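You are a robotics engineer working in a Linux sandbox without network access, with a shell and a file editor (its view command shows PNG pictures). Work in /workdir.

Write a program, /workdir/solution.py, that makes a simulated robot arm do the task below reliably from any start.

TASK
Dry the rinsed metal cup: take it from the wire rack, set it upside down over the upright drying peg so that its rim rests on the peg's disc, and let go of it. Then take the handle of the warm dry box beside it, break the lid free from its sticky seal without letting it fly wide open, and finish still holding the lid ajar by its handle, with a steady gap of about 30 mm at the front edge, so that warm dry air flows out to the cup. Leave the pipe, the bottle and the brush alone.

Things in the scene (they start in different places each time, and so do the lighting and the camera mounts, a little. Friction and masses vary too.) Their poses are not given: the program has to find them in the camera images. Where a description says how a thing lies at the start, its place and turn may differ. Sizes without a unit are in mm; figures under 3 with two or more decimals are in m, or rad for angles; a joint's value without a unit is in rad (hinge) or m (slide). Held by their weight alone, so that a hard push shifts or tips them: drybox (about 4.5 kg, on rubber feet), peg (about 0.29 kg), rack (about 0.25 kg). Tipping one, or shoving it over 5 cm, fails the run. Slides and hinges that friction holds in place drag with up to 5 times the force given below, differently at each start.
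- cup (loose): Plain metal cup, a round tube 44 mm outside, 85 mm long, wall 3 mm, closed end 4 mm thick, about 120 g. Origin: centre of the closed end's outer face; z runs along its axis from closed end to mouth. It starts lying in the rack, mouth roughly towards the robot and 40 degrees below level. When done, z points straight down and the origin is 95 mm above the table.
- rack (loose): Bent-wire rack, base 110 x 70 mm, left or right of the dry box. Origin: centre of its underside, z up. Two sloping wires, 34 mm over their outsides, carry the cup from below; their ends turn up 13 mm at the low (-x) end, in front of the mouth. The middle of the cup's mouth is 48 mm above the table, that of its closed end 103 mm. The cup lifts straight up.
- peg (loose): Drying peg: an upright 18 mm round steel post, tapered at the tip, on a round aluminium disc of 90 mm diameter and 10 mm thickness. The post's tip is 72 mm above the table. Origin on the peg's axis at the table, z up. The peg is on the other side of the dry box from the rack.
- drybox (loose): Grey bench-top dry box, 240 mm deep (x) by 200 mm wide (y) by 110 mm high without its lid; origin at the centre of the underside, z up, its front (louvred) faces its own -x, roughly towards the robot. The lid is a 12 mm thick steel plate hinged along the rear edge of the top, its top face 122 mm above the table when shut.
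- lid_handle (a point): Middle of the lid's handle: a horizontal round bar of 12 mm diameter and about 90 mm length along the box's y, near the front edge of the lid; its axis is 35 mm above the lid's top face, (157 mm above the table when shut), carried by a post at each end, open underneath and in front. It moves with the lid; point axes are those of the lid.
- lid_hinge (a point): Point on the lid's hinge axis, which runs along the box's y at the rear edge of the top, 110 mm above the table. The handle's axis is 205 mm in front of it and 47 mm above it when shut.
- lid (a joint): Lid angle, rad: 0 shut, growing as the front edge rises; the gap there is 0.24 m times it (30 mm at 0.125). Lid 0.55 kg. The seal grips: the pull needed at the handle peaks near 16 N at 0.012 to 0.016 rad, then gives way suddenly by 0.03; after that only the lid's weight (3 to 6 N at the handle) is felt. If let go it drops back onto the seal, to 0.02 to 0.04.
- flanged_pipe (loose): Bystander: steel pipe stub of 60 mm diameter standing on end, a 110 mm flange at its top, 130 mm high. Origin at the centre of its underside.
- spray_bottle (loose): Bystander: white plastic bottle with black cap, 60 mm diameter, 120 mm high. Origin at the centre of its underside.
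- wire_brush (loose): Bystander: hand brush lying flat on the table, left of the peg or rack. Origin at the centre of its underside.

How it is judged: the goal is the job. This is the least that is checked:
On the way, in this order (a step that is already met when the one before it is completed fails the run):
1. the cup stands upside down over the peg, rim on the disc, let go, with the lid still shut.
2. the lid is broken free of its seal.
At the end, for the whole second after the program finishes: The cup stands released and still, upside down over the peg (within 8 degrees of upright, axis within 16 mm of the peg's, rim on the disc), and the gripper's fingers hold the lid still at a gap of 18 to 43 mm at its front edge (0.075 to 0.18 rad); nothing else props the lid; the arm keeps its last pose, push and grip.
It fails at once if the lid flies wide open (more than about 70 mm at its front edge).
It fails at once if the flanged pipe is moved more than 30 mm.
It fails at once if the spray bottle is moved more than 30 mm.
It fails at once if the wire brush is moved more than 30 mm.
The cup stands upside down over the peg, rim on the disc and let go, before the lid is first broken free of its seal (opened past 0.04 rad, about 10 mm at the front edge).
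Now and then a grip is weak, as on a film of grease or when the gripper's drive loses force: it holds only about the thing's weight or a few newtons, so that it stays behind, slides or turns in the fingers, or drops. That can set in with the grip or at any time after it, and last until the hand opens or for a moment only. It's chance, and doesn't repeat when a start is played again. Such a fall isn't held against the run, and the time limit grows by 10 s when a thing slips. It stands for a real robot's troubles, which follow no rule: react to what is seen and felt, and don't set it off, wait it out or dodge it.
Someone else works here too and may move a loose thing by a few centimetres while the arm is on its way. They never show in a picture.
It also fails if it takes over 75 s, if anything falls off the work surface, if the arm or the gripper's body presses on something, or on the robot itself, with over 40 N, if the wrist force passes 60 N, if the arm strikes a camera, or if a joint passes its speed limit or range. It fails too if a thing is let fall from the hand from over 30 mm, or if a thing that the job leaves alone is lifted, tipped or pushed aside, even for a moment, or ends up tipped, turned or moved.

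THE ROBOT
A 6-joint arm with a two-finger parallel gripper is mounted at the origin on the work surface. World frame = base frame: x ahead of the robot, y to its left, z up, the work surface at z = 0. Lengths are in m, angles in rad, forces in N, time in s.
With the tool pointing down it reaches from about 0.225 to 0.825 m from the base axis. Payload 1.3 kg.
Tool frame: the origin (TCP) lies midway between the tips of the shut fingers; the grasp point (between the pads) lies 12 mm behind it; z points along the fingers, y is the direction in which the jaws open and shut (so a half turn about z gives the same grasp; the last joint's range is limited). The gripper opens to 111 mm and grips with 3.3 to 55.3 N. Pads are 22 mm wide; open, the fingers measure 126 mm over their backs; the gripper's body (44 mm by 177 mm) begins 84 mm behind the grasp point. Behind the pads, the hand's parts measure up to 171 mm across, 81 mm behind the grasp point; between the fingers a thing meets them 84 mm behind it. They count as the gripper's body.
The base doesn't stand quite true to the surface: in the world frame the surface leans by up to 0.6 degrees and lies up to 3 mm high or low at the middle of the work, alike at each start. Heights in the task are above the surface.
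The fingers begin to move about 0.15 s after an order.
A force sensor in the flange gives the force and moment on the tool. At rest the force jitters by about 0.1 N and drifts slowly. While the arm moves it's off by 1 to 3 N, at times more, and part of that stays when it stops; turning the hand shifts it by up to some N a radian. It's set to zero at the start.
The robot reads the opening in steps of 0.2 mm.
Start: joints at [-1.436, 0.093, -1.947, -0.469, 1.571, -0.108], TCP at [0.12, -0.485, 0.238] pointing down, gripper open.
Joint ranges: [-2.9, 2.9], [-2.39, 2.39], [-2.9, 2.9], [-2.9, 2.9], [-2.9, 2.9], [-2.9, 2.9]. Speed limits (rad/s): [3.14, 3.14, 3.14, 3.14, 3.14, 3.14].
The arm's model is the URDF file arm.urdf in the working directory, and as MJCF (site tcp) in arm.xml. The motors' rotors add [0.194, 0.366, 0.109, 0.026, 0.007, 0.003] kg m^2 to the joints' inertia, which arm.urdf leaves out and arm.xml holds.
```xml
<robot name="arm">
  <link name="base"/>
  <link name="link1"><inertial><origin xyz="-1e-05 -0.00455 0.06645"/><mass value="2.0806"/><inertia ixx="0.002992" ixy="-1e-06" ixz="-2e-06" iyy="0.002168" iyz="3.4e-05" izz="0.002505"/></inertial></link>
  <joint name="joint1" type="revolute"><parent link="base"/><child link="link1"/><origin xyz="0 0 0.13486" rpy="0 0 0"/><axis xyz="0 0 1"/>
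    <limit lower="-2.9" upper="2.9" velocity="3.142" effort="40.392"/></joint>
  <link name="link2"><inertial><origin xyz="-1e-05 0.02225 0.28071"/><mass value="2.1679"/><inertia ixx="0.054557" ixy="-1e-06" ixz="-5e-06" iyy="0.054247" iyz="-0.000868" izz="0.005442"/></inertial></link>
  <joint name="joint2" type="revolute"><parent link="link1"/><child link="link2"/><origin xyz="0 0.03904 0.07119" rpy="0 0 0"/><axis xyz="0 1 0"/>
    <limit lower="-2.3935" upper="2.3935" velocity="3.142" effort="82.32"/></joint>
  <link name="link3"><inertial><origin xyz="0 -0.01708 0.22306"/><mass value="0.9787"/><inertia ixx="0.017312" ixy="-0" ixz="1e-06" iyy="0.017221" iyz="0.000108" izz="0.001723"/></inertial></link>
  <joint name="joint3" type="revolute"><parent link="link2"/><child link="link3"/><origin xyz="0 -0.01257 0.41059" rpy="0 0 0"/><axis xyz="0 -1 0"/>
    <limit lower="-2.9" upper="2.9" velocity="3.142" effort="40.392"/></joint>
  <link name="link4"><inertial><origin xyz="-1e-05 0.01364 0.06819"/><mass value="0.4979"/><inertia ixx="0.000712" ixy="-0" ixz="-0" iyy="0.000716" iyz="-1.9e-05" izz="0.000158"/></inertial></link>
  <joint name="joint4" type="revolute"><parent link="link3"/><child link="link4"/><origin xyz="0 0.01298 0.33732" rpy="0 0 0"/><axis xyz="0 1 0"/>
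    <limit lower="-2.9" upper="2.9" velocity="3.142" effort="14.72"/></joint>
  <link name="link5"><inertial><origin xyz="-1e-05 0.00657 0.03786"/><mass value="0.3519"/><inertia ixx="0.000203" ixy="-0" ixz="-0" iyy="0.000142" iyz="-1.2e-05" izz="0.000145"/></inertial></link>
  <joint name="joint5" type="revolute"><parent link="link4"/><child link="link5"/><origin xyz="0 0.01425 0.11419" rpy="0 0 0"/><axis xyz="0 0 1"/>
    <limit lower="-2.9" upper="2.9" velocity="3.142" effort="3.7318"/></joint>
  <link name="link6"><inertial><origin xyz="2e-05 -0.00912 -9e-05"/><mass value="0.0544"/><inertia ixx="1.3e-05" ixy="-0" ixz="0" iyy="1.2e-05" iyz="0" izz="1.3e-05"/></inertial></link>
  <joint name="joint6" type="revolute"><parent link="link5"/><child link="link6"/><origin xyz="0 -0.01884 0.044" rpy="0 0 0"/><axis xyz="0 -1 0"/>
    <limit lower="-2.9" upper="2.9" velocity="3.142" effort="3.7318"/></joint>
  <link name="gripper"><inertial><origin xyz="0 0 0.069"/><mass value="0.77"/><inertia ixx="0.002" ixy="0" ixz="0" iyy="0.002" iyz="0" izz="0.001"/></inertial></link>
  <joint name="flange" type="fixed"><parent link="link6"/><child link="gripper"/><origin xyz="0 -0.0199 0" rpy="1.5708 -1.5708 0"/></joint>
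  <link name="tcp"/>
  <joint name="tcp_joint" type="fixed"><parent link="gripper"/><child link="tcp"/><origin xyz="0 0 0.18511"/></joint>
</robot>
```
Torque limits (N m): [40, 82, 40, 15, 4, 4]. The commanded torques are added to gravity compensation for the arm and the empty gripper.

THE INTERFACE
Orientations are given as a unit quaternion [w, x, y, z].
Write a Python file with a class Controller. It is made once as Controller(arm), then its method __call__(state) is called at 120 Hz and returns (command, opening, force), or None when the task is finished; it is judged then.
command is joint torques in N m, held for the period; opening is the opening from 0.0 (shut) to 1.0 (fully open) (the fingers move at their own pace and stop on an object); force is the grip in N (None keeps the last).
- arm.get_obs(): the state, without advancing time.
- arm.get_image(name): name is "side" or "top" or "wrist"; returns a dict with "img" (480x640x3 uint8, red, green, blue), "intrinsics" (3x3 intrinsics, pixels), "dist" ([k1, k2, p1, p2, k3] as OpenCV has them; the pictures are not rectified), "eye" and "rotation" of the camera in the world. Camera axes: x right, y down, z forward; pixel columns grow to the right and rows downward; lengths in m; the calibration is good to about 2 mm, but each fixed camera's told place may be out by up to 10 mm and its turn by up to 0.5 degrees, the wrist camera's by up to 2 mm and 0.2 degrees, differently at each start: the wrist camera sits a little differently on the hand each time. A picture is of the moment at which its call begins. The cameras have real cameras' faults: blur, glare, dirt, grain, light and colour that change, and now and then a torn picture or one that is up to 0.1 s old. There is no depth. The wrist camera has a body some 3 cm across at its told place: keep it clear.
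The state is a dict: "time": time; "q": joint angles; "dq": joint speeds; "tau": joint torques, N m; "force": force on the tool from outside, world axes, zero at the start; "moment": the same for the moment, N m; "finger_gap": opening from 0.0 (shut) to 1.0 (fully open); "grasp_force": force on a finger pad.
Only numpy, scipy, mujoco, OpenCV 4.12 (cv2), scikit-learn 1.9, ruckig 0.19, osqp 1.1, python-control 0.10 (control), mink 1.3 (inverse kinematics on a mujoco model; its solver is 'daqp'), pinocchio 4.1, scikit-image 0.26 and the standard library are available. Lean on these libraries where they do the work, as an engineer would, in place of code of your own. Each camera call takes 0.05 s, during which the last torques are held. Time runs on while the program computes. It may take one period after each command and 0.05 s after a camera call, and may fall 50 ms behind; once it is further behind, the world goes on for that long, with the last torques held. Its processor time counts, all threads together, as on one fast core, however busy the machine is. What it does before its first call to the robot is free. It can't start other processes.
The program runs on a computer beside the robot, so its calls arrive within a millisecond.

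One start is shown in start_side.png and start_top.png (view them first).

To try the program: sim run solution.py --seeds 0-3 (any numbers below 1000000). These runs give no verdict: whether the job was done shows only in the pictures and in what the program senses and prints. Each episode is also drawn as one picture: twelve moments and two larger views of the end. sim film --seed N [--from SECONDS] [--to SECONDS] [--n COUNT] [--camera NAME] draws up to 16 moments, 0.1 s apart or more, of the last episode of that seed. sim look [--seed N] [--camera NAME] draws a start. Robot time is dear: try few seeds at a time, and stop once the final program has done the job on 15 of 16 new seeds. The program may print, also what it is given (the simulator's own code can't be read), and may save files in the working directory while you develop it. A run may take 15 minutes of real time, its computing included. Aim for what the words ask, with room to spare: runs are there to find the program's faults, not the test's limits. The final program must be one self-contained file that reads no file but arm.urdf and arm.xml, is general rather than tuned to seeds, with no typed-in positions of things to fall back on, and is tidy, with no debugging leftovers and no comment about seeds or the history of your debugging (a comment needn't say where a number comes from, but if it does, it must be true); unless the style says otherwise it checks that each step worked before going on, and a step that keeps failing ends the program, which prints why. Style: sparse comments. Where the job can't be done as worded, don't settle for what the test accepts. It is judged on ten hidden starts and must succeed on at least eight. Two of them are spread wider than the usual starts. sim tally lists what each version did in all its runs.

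View /workdir/start_side.png

View /workdir/start_top.png

```bash
cd /workdir; ls -la; cat arm.xml; sim --help; sim run --help; sim look --help; sim film --help; nproc; free -g; which python python3; python3 --version
```

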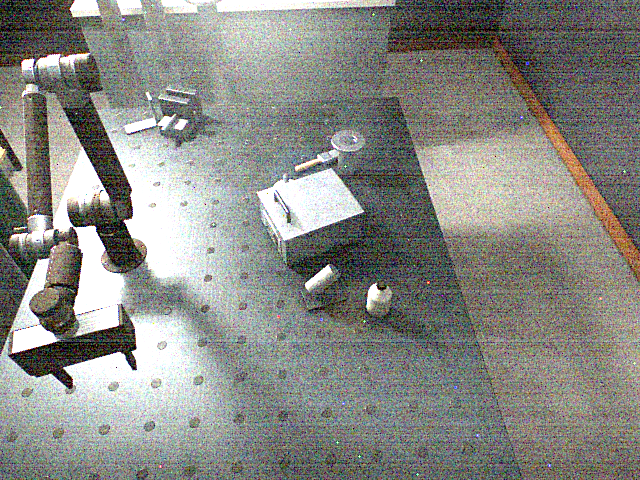

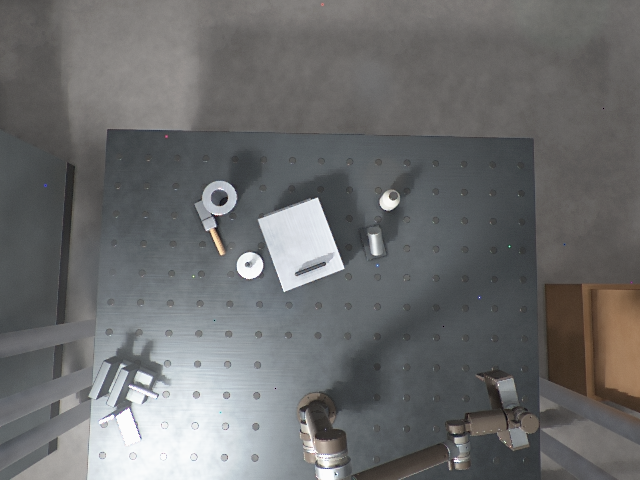

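```text
total 1140
drwxr-xr-x  3 agent agent   4096 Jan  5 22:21 .
drwxr-xr-x 23 root  root    4096 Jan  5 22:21 ..
-rw-r--r--  1 agent agent   3042 Jan  1  1970 arm.urdf
-rw-r--r--  1 agent agent   2086 Jan  1  1970 arm.xml
drwxr-xr-x  2 agent agent   4096 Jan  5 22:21 pics
-rw-r--r--  1 agent agent 763040 Jan  1  1970 start_side.png
-rw-r--r--  1 agent agent 379282 Jan  1  1970 start_top.png
<mujoco model="arm">
  <compiler angle="radian" eulerseq="XYZ"/>
  <worldbody>
    <body name="link1" pos="0 0 0.13486" euler="0 0 0">
      <joint name="joint1" axis="0 0 1" range="-2.9 2.9" armature="0.194"/>
      <inertial pos="-1e-05 -0.00455 0.06645" mass="2.0806" fullinertia="0.002992 0.002168 0.002505 -1e-06 -2e-06 3.4e-05"/>
      <body name="link2" pos="0 0.03904 0.07119" euler="0 0 0">
        <joint name="joint2" axis="0 1 0" range="-2.3935 2.3935" armature="0.366"/>
        <inertial pos="-1e-05 0.02225 0.28071" mass="2.1679" fullinertia="0.054557 0.054247 0.005442 -1e-06 -5e-06 -0.000868"/>
        <body name="link3" pos="0 -0.01257 0.41059" euler="0 0 0">
          <joint name="joint3" axis="0 -1 0" range="-2.9 2.9" armature="0.109"/>
          <inertial pos="0 -0.01708 0.22306" mass="0.9787" fullinertia="0.017312 0.017221 0.001723 -0 1e-06 0.000108"/>
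          <body name="link4" pos="0 0.01298 0.33732" euler="0 0 0">
            <joint name="joint4" axis="0 1 0" range="-2.9 2.9" armature="0.0262"/>
            <inertial pos="-1e-05 0.01364 0.06819" mass="0.4979" fullinertia="0.000712 0.000716 0.000158 -0 -0 -1.9e-05"/>
            <body name="link5" pos="0 0.01425 0.11419" euler="0 0 0">
              <joint name="joint5" axis="0 0 1" range="-2.9 2.9" armature="0.00687"/>
              <inertial pos="-1e-05 0.00657 0.03786" mass="0.3519" fullinertia="0.000203 0.000142 0.000145 -0 -0 -1.2e-05"/>
              <body name="link6" pos="0 -0.01884 0.044" euler="0 0 0">
                <joint name="joint6" axis="0 -1 0" range="-2.9 2.9" armature="0.00334"/>
                <inertial pos="2e-05 -0.00912 -9e-05" mass="0.0544" fullinertia="1.3e-05 1.2e-05 1.3e-05 -0 0 0"/>
                <body name="gripper" pos="0 -0.0199 0" euler="1.5708 -1.5708 0">
                  <inertial pos="0 0 0.069" mass="0.77" diaginertia="0.002 0.002 0.001"/>
                  <site name="tcp" pos="0 0 0.18511"/>
                </body>
              </body>
            </body>
          </body>
        </body>
      </body>
    </body>
  </worldbody>
</mujoco>usage: sim [-h] {run,look,film,tally} ...

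positional arguments:
  {run,look,film,tally}

options:
  -h, --help            show this help message and exit
usage: sim run [-h] [--seeds SEEDS] [--film] program

positional arguments:
  program

options:
  -h, --help     show this help message and exit
  --seeds SEEDS
  --film
usage: sim look [-h] [--seed SEED] [--camera CAMERA]

options:
  -h, --help       show this help message and exit
  --seed SEED
  --camera CAMERA
usage: sim film [-h] [--seed SEED] [--from START] [--to STOP] [--n N]
                [--camera CAMERA]

options:
  -h, --help       show this help message and exit
  --seed SEED
  --from START
  --to STOP
  --n N
  --camera CAMERA
4
               total        used        free      shared  buff/cache   available
Mem:               7           0           6           0           0           7
Swap:              0           0           0
/bin/python
/bin/python3
Python 3.13.15
```

```bash
cd /workdir; for s in 1 2 3; do sim look --seed $s; done; sim look --seed 1 --camera wrist; sim look --seed 1 --camera top; ls -la pics; sim tally
```

```text
picture: /workdir/pics/look_1.png
picture: /workdir/pics/look_2.png
picture: /workdir/pics/look_3.png
picture: /workdir/pics/look_4.png
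picture: /workdir/pics/look_5.png
total 2276
drwxr-xr-x 2 agent agent   4096 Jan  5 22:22 .
drwxr-xr-x 3 agent agent   4096 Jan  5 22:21 ..
-rw-r--r-- 1 agent agent 485421 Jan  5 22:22 look_1.png
-rw-r--r-- 1 agent agent 464324 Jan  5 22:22 look_2.png
-rw-r--r-- 1 agent agent 527523 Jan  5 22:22 look_3.png
-rw-r--r-- 1 agent agent 440235 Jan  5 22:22 look_4.png
-rw-r--r-- 1 agent agent 393310 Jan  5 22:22 look_5.png
no runs yet
```

```bash
cd /workdir; python -c "
import cv2,numpy as np
I=[cv2.imread(f'pics/look_{i}.png') for i in range(1,6)]
print([i.shape for i in I])
I.append(I[0]*0)
cv2.imwrite('m.png',np.vstack([np.hstack(I[:3]),np.hstack(I[3:])]))"
```

View /workdir/m.png

```text
[(480, 640, 3), (480, 640, 3), (480, 640, 3), (480, 640, 3), (480, 640, 3)]
```

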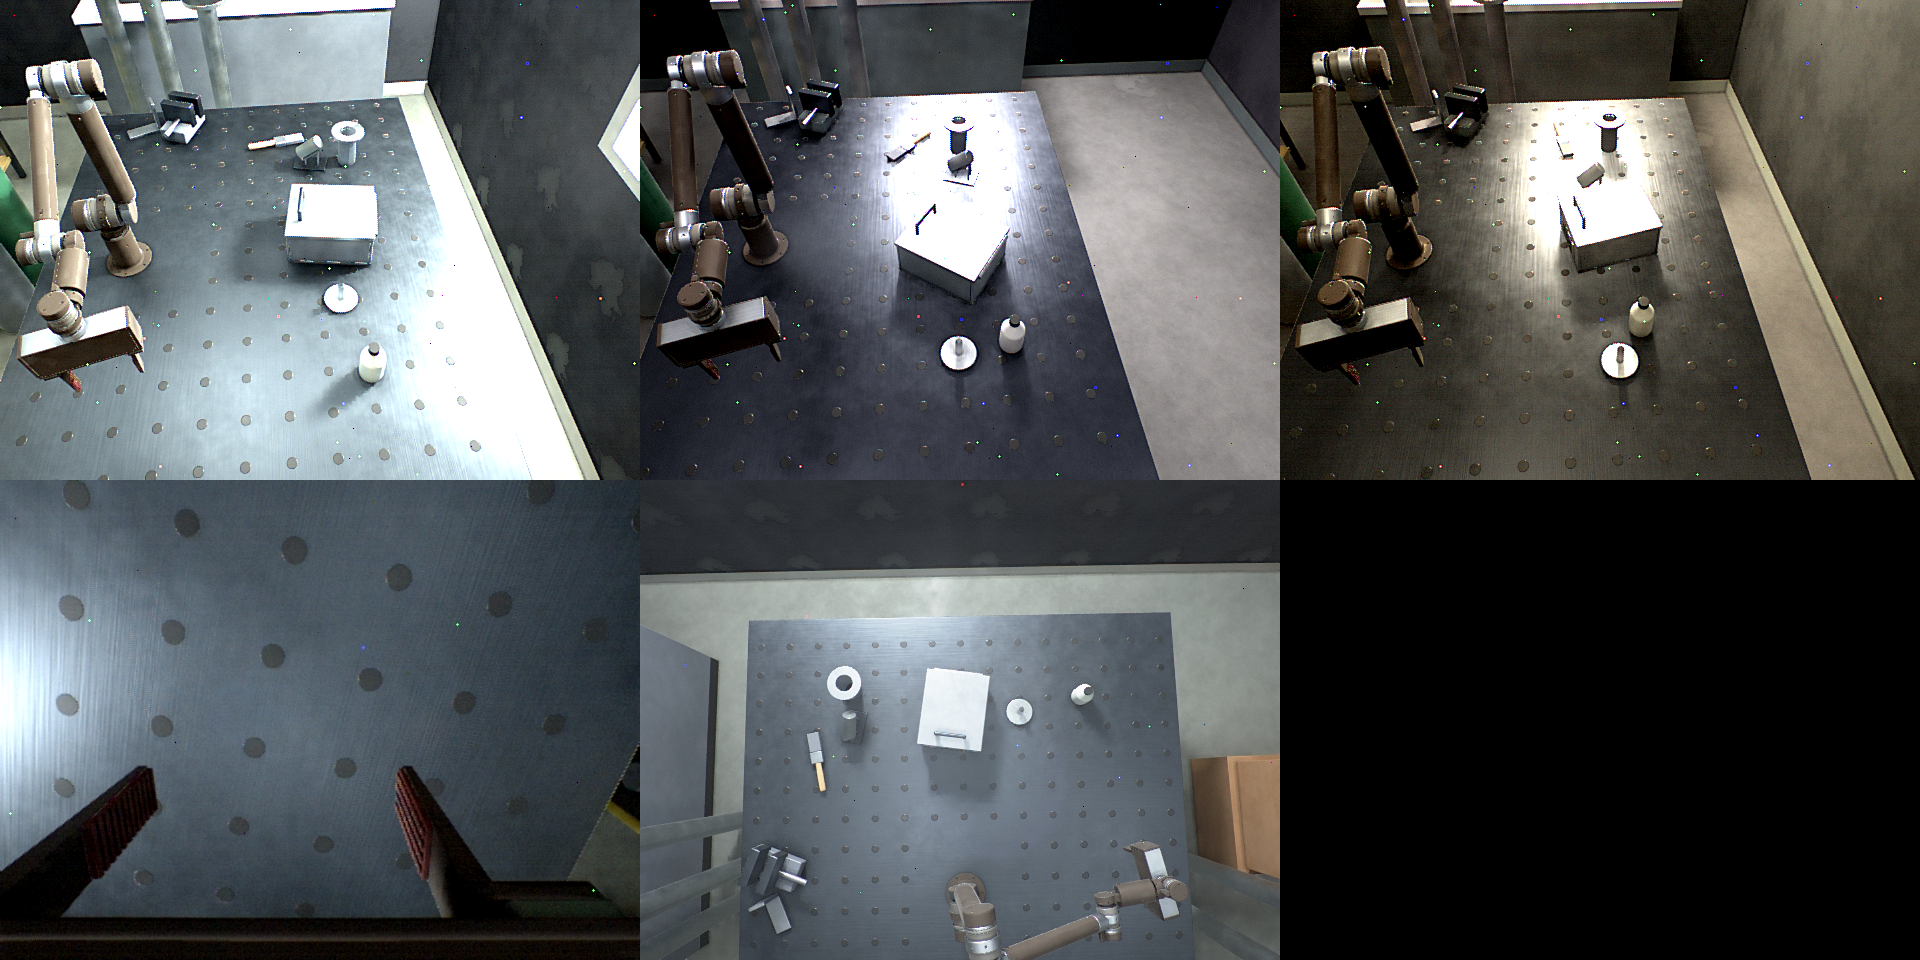

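```bash
cd /workdir; mkdir -p looks; time (for s in $(seq 0 23); do p=$(sim look --seed $s --camera top | cut -d' ' -f2); cp $p looks/top_$s.png; done); python -c "
import cv2,numpy as np
I=[cv2.imread(f'looks/top_{i}.png')[110:350,130:510] for i in range(24)]
cv2.imwrite('m.png',np.vstack([np.hstack(I[i:i+4]) for i in range(0,24,4)]))"
```

View /workdir/m.png

```text

real	0m28.505s
user	0m0.594s
sys	0m0.107s
```

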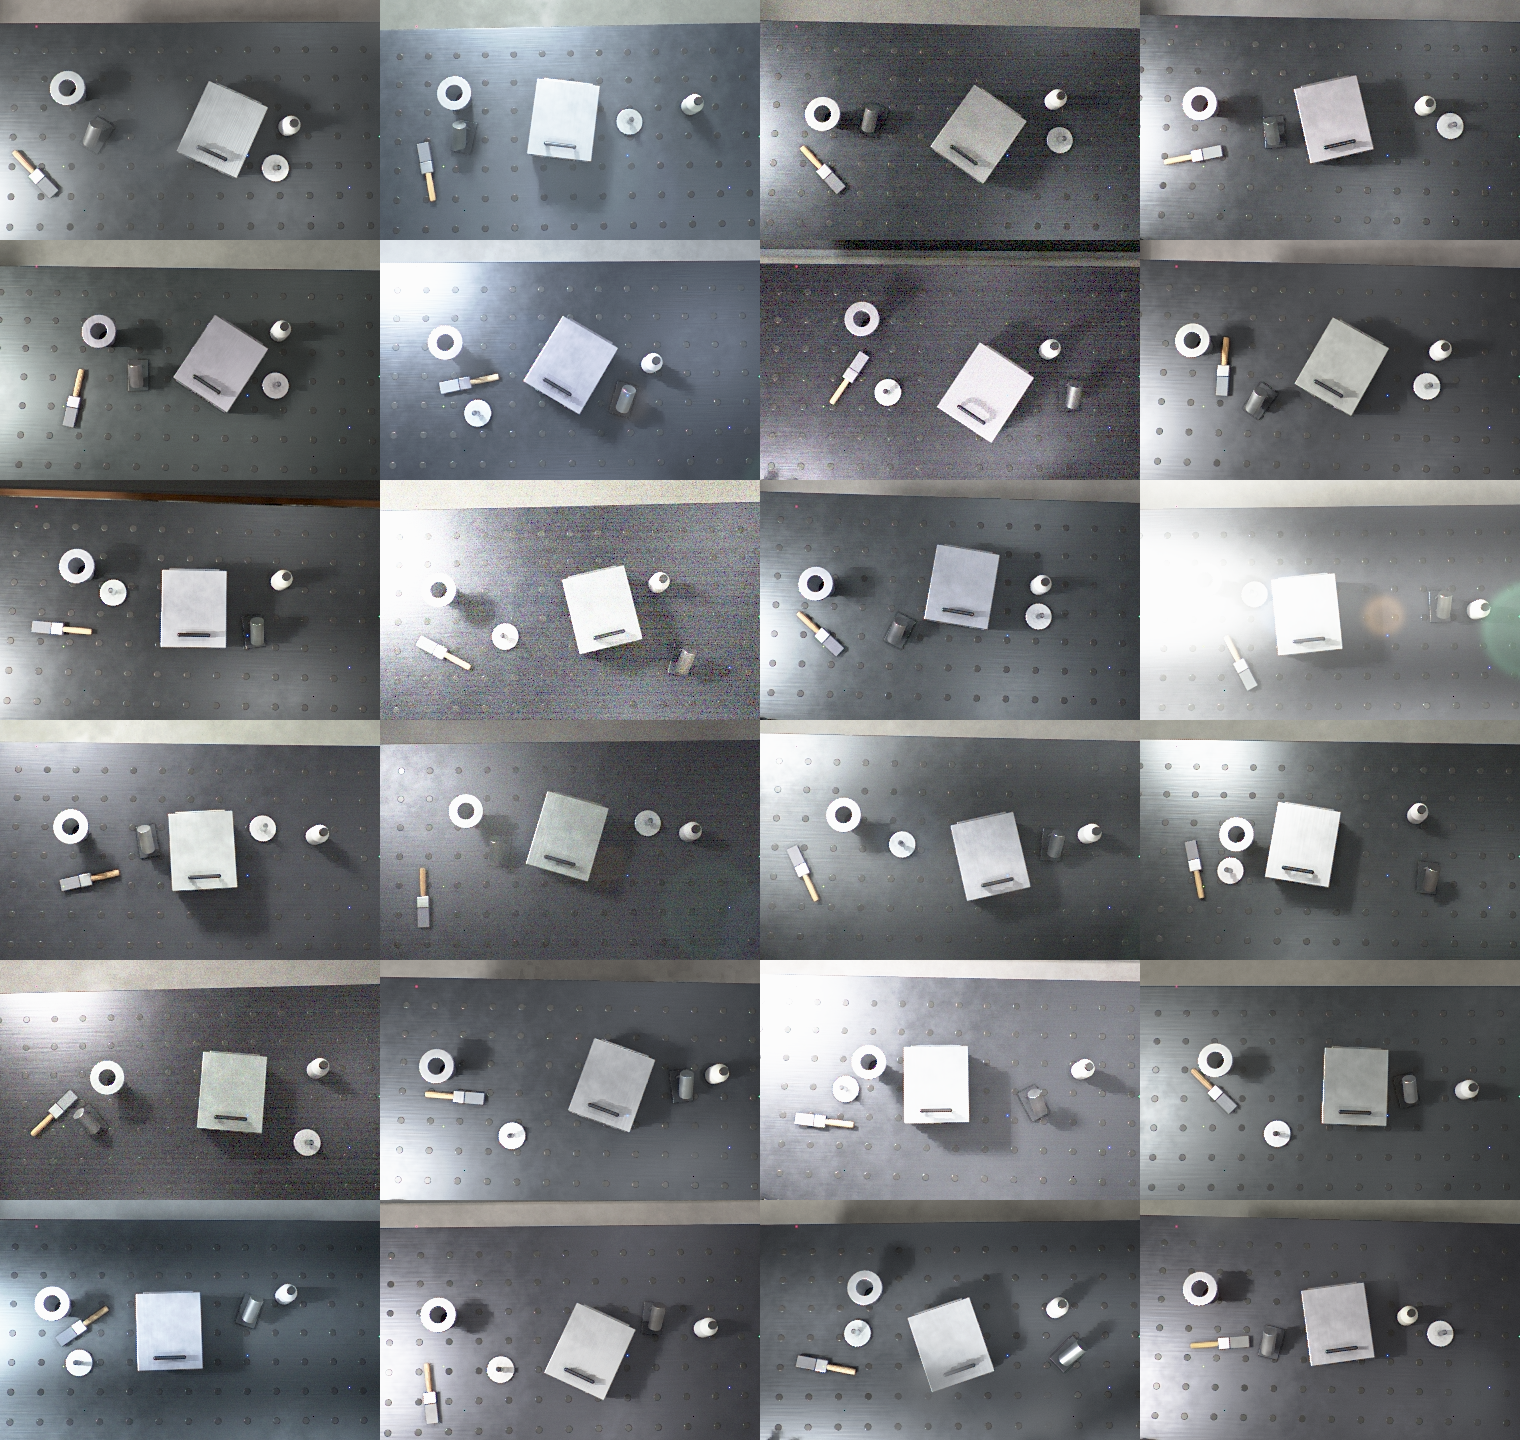

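```bash
cd /workdir; mkdir -p data; cat > probe0.py <<'E'
import numpy as np, mujoco, time, os
class Controller:
    def __init__(s,arm):
        m=mujoco.MjModel.from_xml_path('arm.xml'); d=mujoco.MjData(m)
        st=arm.get_obs(); print(st, os.getcwd())
        d.qpos[:]=st['q']; mujoco.mj_forward(m,d)
        p=d.site_xpos[0];R=d.site_xmat[0].reshape(3,3); print(p,R)
        np.set_printoptions(precision=4,suppress=True)
        for n in ['top','side','wrist']:
            im=arm.get_image(n); print(n,{k:v for k,v in im.items() if k!='img'})
        print(R.T@(np.array(im['eye'])-p)); r=np.array(im['rotation']); 
        if r.size==9: print(R.T@r)
        print(arm.get_obs())
    def __call__(s,st): return None
E
time sim run probe0.py --seeds 0-1
```

```text
seed 0: ran (1.45 s)
  peaks (forces smoothed over 0.04 s; joint_speed as a share of its limit): {'wrist_N': 3.0, 'joint_speed': 0.09}
  printed:
    {'time': 0.0, 'q': array([-1.43963673,  0.10497296, -1.95524452, -0.45784976,  1.56757258,
           -0.107642  ]), 'dq': array([ 8.49181756e-04, -4.84479866e-04, -1.74587694e-03, -6.72225451e-04,
           -1.41359019e-03, -5.17023102e-05]), 'tau': array([ 1.40099675e-01, -1.04296646e+01,  8.09570701e+00, -1.88401652e+00,
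           -7.59368377e-03,  2.50303777e-02]), 'force': array([0., 0., 0.]), 'moment': array([-2.77938275e-05, -3.91068032e-04,  2.36561120e-04]), 'grasp_force': 0.0, 'finger_gap': 1.0009899208063355} /workdir
    [ 0.11684182 -0.48063433  0.22706991] [[ 2.36468055e-01 -9.71611684e-01 -7.32080913e-03]
     [-9.71121048e-01 -2.36581273e-01  3.08741259e-02]
     [-3.17296279e-02 -1.91352681e-04 -9.99496470e-01]]
    top {'intrinsics': array([[462.02  ,   0.    , 323.1533],
           [  0.    , 462.16  , 241.6267],
           [  0.    ,   0.    ,   1.    ]]), 'dist': array([ 0.0059, -0.0444, -0.0001, -0.0001,  0.03  ]), 'eye': array([ 0.4259, -0.0121,  1.5645]), 'rotation': array([ 0.0333, -0.7027,  0.71  , -0.0321])}
    side {'intrinsics': array([[489.59,   0.  , 316.41],
           [  0.  , 489.59, 217.19],
           [  0.  ,   0.  ,   1.  ]]), 'dist': array([0., 0., 0., 0., 0.]), 'eye': array([ 0.5089, -0.9554,  1.1044]), 'rotation': array([-0.3725,  0.9276, -0.0281,  0.0074])}
    wrist {'intrinsics': array([[391.36,   0.  , 322.73],
           [  0.  , 390.91, 239.64],
           [  0.  ,   0.  ,   1.  ]]), 'dist': array([-0.0546,  0.0603,  0.0001,  0.0009, -0.0196]), 'eye': array([ 0.1165, -0.5689,  0.3936]), 'rotation': array([-0.0186, -0.118 ,  0.9812,  0.1515])}
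    [ 0.0804  0.0212 -0.1692]
    {'time': 0.15, 'q': array([-1.4399,  0.1052, -1.9554, -0.4577,  1.5674, -0.1076]), 'dq': array([ 0.0012,  0.    ,  0.0002, -0.0011, -0.    , -0.0002]), 'tau': array([  0.0598, -10.5251,   8.9581,  -2.053 ,   0.0154,   0.0249]), 'force': array([-0.0301,  0.4879,  0.0846]), 'moment': array([-0.0004,  0.0119,  0.0004]), 'grasp_force': 0.0, 'finger_gap': 1.0009899208063355}
seed 1: ran (1.45 s)
  peaks (forces smoothed over 0.04 s; joint_speed as a share of its limit): {'wrist_N': 3.0, 'joint_speed': 0.09}
  printed:
    {'time': 0.0, 'q': array([-1.43961703,  0.10499101, -1.95527199, -0.45786936,  1.56757814,
           -0.10758991]), 'dq': array([-3.19258415e-04,  3.39188964e-04, -1.49666879e-03, -3.93259892e-05,
            1.83781408e-03,  1.42260086e-03]), 'tau': array([  0.15367692, -10.51176609,   8.12669499,  -1.87471843,
             0.06159292,   0.05829091]), 'force': array([0., 0., 0.]), 'moment': array([0.0045327 , 0.00302163, 0.00170797]), 'grasp_force': 0.0, 'finger_gap': 1.0009899208063355} /workdir
    [ 0.11685177 -0.48062614  0.22705167] [[ 2.36436462e-01 -9.71619384e-01 -7.31928907e-03]
     [-9.71127918e-01 -2.36549643e-01  3.09003864e-02]
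     [-3.17547896e-02 -1.98012078e-04 -9.99495670e-01]]
    top {'intrinsics': array([[462.02  ,   0.    , 323.1533],
           [  0.    , 462.16  , 241.6267],
           [  0.    ,   0.    ,   1.    ]]), 'dist': array([ 0.0059, -0.0444, -0.0001, -0.0001,  0.03  ]), 'eye': array([ 0.4036, -0.0001,  1.5827]), 'rotation': array([ 0.0384, -0.6989,  0.7134, -0.0323])}
    side {'intrinsics': array([[489.59,   0.  , 316.41],
           [  0.  , 489.59, 217.19],
           [  0.  ,   0.  ,   1.  ]]), 'dist': array([0., 0., 0., 0., 0.]), 'eye': array([ 0.5087, -0.9416,  1.1193]), 'rotation': array([-0.367 ,  0.9291, -0.0455,  0.0013])}
    wrist {'intrinsics': array([[391.36,   0.  , 322.73],
           [  0.  , 390.91, 239.64],
           [  0.  ,   0.  ,   1.  ]]), 'dist': array([-0.0546,  0.0603,  0.0001,  0.0009, -0.0196]), 'eye': array([ 0.1165, -0.5689,  0.3936]), 'rotation': array([-0.0186, -0.118 ,  0.9812,  0.1515])}
    [ 0.0804  0.0212 -0.1692]
    {'time': 0.15, 'q': array([-1.4399,  0.1052, -1.9554, -0.4577,  1.5674, -0.1076]), 'dq': array([-0.0012,  0.0001, -0.0006, -0.0004, -0.0008, -0.0011]), 'tau': array([  0.1711, -10.5029,   8.917 ,  -2.1491,   0.0206,   0.0287]), 'force': array([-0.3136,  0.9571,  0.1491]), 'moment': array([0.0001, 0.002 , 0.0052]), 'grasp_force': 0.0, 'finger_gap': 1.0009899208063355}
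2 run

real	0m1.987s
user	0m0.026s
sys	0m0.000s
```

```bash
cd /workdir; cat > probe1.py <<'E'
import numpy as np, mujoco, time, os, pickle, glob
from scipy.spatial.transform import Rotation as Rot
DT=1/120
class Controller:
    def __init__(s,arm):
        s.m=mujoco.MjModel.from_xml_path('arm.xml'); s.d=mujoco.MjData(s.m); s.arm=arm
        s.st=arm.get_obs(); s.qd=s.st['q'].copy(); s.vd=np.zeros(6); s.ad=np.zeros(6); s.I=np.zeros(6)
        s.log=[]; s.ims=[]; s.g=s.run(); s.op=1.0
    def fk(s,q):
        s.d.qpos[:]=q; mujoco.mj_kinematics(s.m,s.d); mujoco.mj_comPos(s.m,s.d)
        return s.d.site_xpos[0].copy(), s.d.site_xmat[0].reshape(3,3).copy()
    def ik(s,p,R,q):
        q=q.copy(); J=np.zeros((6,6))
        for i in range(100):
            p0,R0=s.fk(q); e=np.r_[p-p0,Rot.from_matrix(R@R0.T).as_rotvec()]
            if np.abs(e).max()<1e-5: break
            mujoco.mj_jacSite(s.m,s.d,J[:3],J[3:],0)
            dq=J.T@np.linalg.solve(J@J.T+1e-4*np.eye(6),e); q+=dq*min(1,.3/np.abs(dq).max())
        return q
    def move(s,q,T):
        q0=s.qd.copy(); t0=s.st['time']
        while True:
            u=min(1,(s.st['time']-t0)/T)
            s.qd=q0+(q-q0)*(10*u**3-15*u**4+6*u**5); s.vd=(q-q0)*(30*u**2-60*u**3+30*u**4)/T; s.ad=(q-q0)*(60*u-180*u**2+120*u**3)/T**2
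            yield
            if u>=1: break
    def wait(s,T):
        t0=s.st['time']
        while s.st['time']<t0+T: yield
    def snap(s,n):
        st=s.arm.get_obs(); im=s.arm.get_image(n); im['name']=n; im['st']=st; im['tcp']=s.fk(st['q']); s.ims.append(im)
    def run(s):
        for n in ['top','side']*3:
            s.snap(n); yield from s.wait(.03)
        for (x,y,z),T in [((.45,-.28,.3),1.6),((.5,0,.3),1.),((.45,.28,.3),1.)]:
            a=np.arctan2(y,x)
            R=(Rot.from_euler('z',a)*Rot.from_euler('y',-.2)*Rot.from_euler('x',np.pi)).as_matrix()
            q0=s.qd.copy(); q0[0]=a
            yield from s.move(s.ik(np.array([x,y,z]),R,q0),T)
            yield from s.wait(.5)
            s.snap('wrist'); yield from s.wait(.05); s.snap('wrist'); yield from s.wait(.05)
        s.op=0
        yield from s.wait(1.5); s.snap('wrist')
        pickle.dump((s.log,s.ims),open('data/p%d.pkl'%round(s.ims[0]['eye'][0]*1e6),'wb')); print(round(s.ims[0]['eye'][0]*1e6))
    def __call__(s,st):
        s.st=st
        try: next(s.g)
        except StopIteration: return None
        st=s.st=s.arm.get_obs()
        s.d.qpos[:]=st['q']; s.d.qvel[:]=0; mujoco.mj_forward(s.m,s.d); M=np.zeros((6,6))
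        for i in range(6): mujoco.mj_mulM(s.m,s.d,M[i],np.eye(6)[i])
        e=s.qd-st['q']; ev=s.vd-st['dq']
        KP=np.array([600,900,450,90,18,8.]); KD=np.array([40,60,25,4,.6,.22])
        s.I+=KP*e*4*DT
        tau=M@s.ad+KP*e+KD*ev+s.I
        s.log.append(np.r_[st['time'],st['q'],st['dq'],s.qd,s.vd,tau,st['tau'],st['force'],st['moment'],st['finger_gap'],st['grasp_force'],M@s.ad])
        return tau,s.op,30
E
time sim run probe1.py --seeds 0; ls data pics | tail; python -c "import matplotlib; print(matplotlib.__version__)"
```

```text
seed 0: ran (8.67 s)
  peaks (forces smoothed over 0.04 s; joint_speed as a share of its limit): {'wrist_N': 3.76, 'joint_speed': 0.34}
  printed:
    425867
seed 0 drawn, picture: /workdir/pics/film_3_0.png
1 run
look_27.png
look_28.png
look_29.png
look_3.png
look_4.png
look_5.png
look_6.png
look_7.png
look_8.png
look_9.png
3.11.2

real	0m8.447s
user	0m0.022s
sys	0m0.004s
```

```bash
cd /workdir; ls data; cat > plot.py <<'E'
import pickle,sys,numpy as np,cv2,matplotlib; matplotlib.use('Agg'); import matplotlib.pyplot as P
from scipy.spatial.transform import Rotation as Rot
log,ims=pickle.load(open(sys.argv[1],'rb')); L=np.array(log); t=L[:,0]
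f,a=P.subplots(7,3,figsize=(18,14))
for j in range(6):
    a[j,0].plot(t,L[:,13+j]-L[:,1+j]); a[j,1].plot(t,L[:,7+j],t,L[:,19+j]); a[j,2].plot(L[:,7+j],L[:,25+j]-L[:,45+j],'.-')
a[6,0].plot(t,L[:,37:40]); a[6,1].plot(t,L[:,43]); a[6,2].plot(t,L[:,44])
P.tight_layout();P.savefig('p.png',dpi=90)
W=[i for i in ims if i['name']=='wrist']
np.set_printoptions(precision=4,suppress=True)
for i in W[::2]:
    p,R=i['tcp']; print(R.T@(i['eye']-p)); print(R.T@Rot.from_quat(i['rotation'],scalar_first=True).as_matrix())
cv2.imwrite('m.png',np.vstack([np.hstack([W[0]['img'],W[2]['img']]),np.hstack([W[4]['img'],W[6]['img']])])[...,::-1])
E
python plot.py data/p425867.pkl
```

View /workdir/p.png

View /workdir/m.png

```text
p425867.pkl
[ 0.0801  0.0211 -0.166 ]
[[ 0.0009 -0.9604 -0.2787]
 [ 1.      0.0007  0.0007]
 [-0.0005 -0.2787  0.9604]]
[ 0.0801  0.0211 -0.166 ]
[[ 0.0009 -0.9604 -0.2787]
 [ 1.      0.0007  0.0007]
 [-0.0005 -0.2787  0.9604]]
[ 0.0801  0.0211 -0.166 ]
[[ 0.0009 -0.9604 -0.2787]
 [ 1.      0.0007  0.0007]
 [-0.0005 -0.2787  0.9604]]
[ 0.0801  0.0211 -0.166 ]
[[ 0.0009 -0.9604 -0.2787]
 [ 1.      0.0007  0.0007]
 [-0.0005 -0.2787  0.9604]]
```

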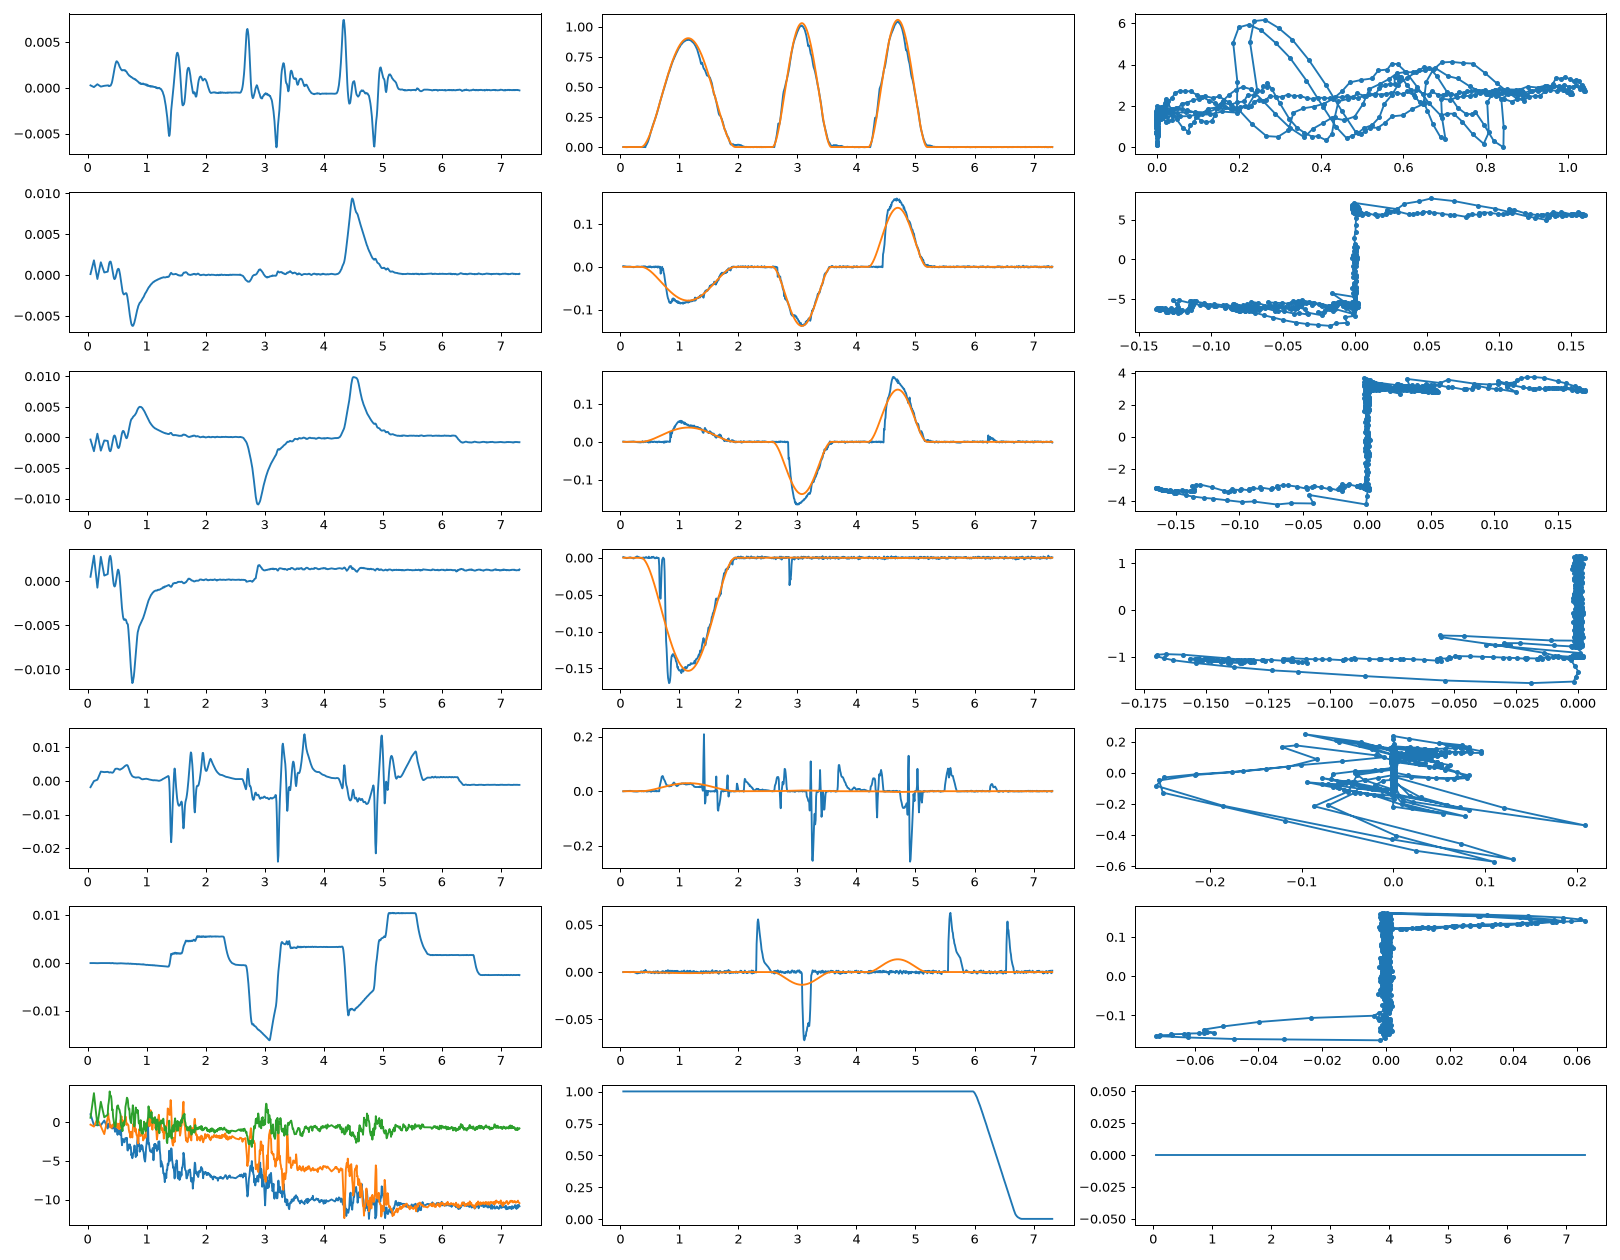

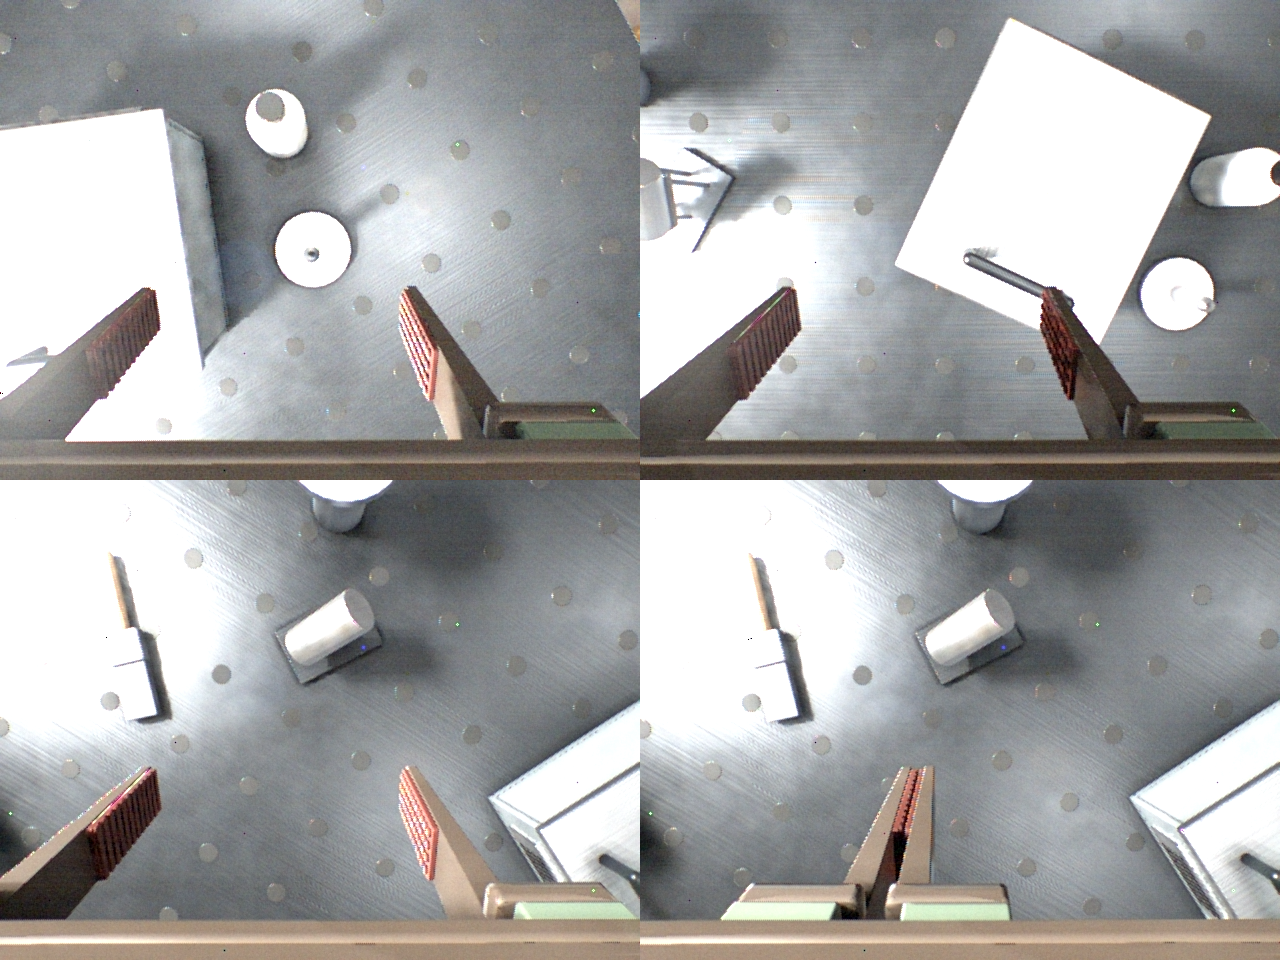

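```bash
cd /workdir; for s in $(seq 0 35); do p=$(sim look --seed $s --camera wrist | cut -d' ' -f2); mv $p looks/wrist_$s.png; done; python -c "
import cv2,numpy as np
I=[cv2.putText(cv2.imread(f'looks/wrist_{i}.png')[::2,::2].copy(),str(i),(5,20),0,.7,(0,255,255),2) for i in range(36)]
cv2.imwrite('m.png',np.vstack([np.hstack(I[i:i+6]) for i in range(0,36,6)]))"
```

View /workdir/m.png

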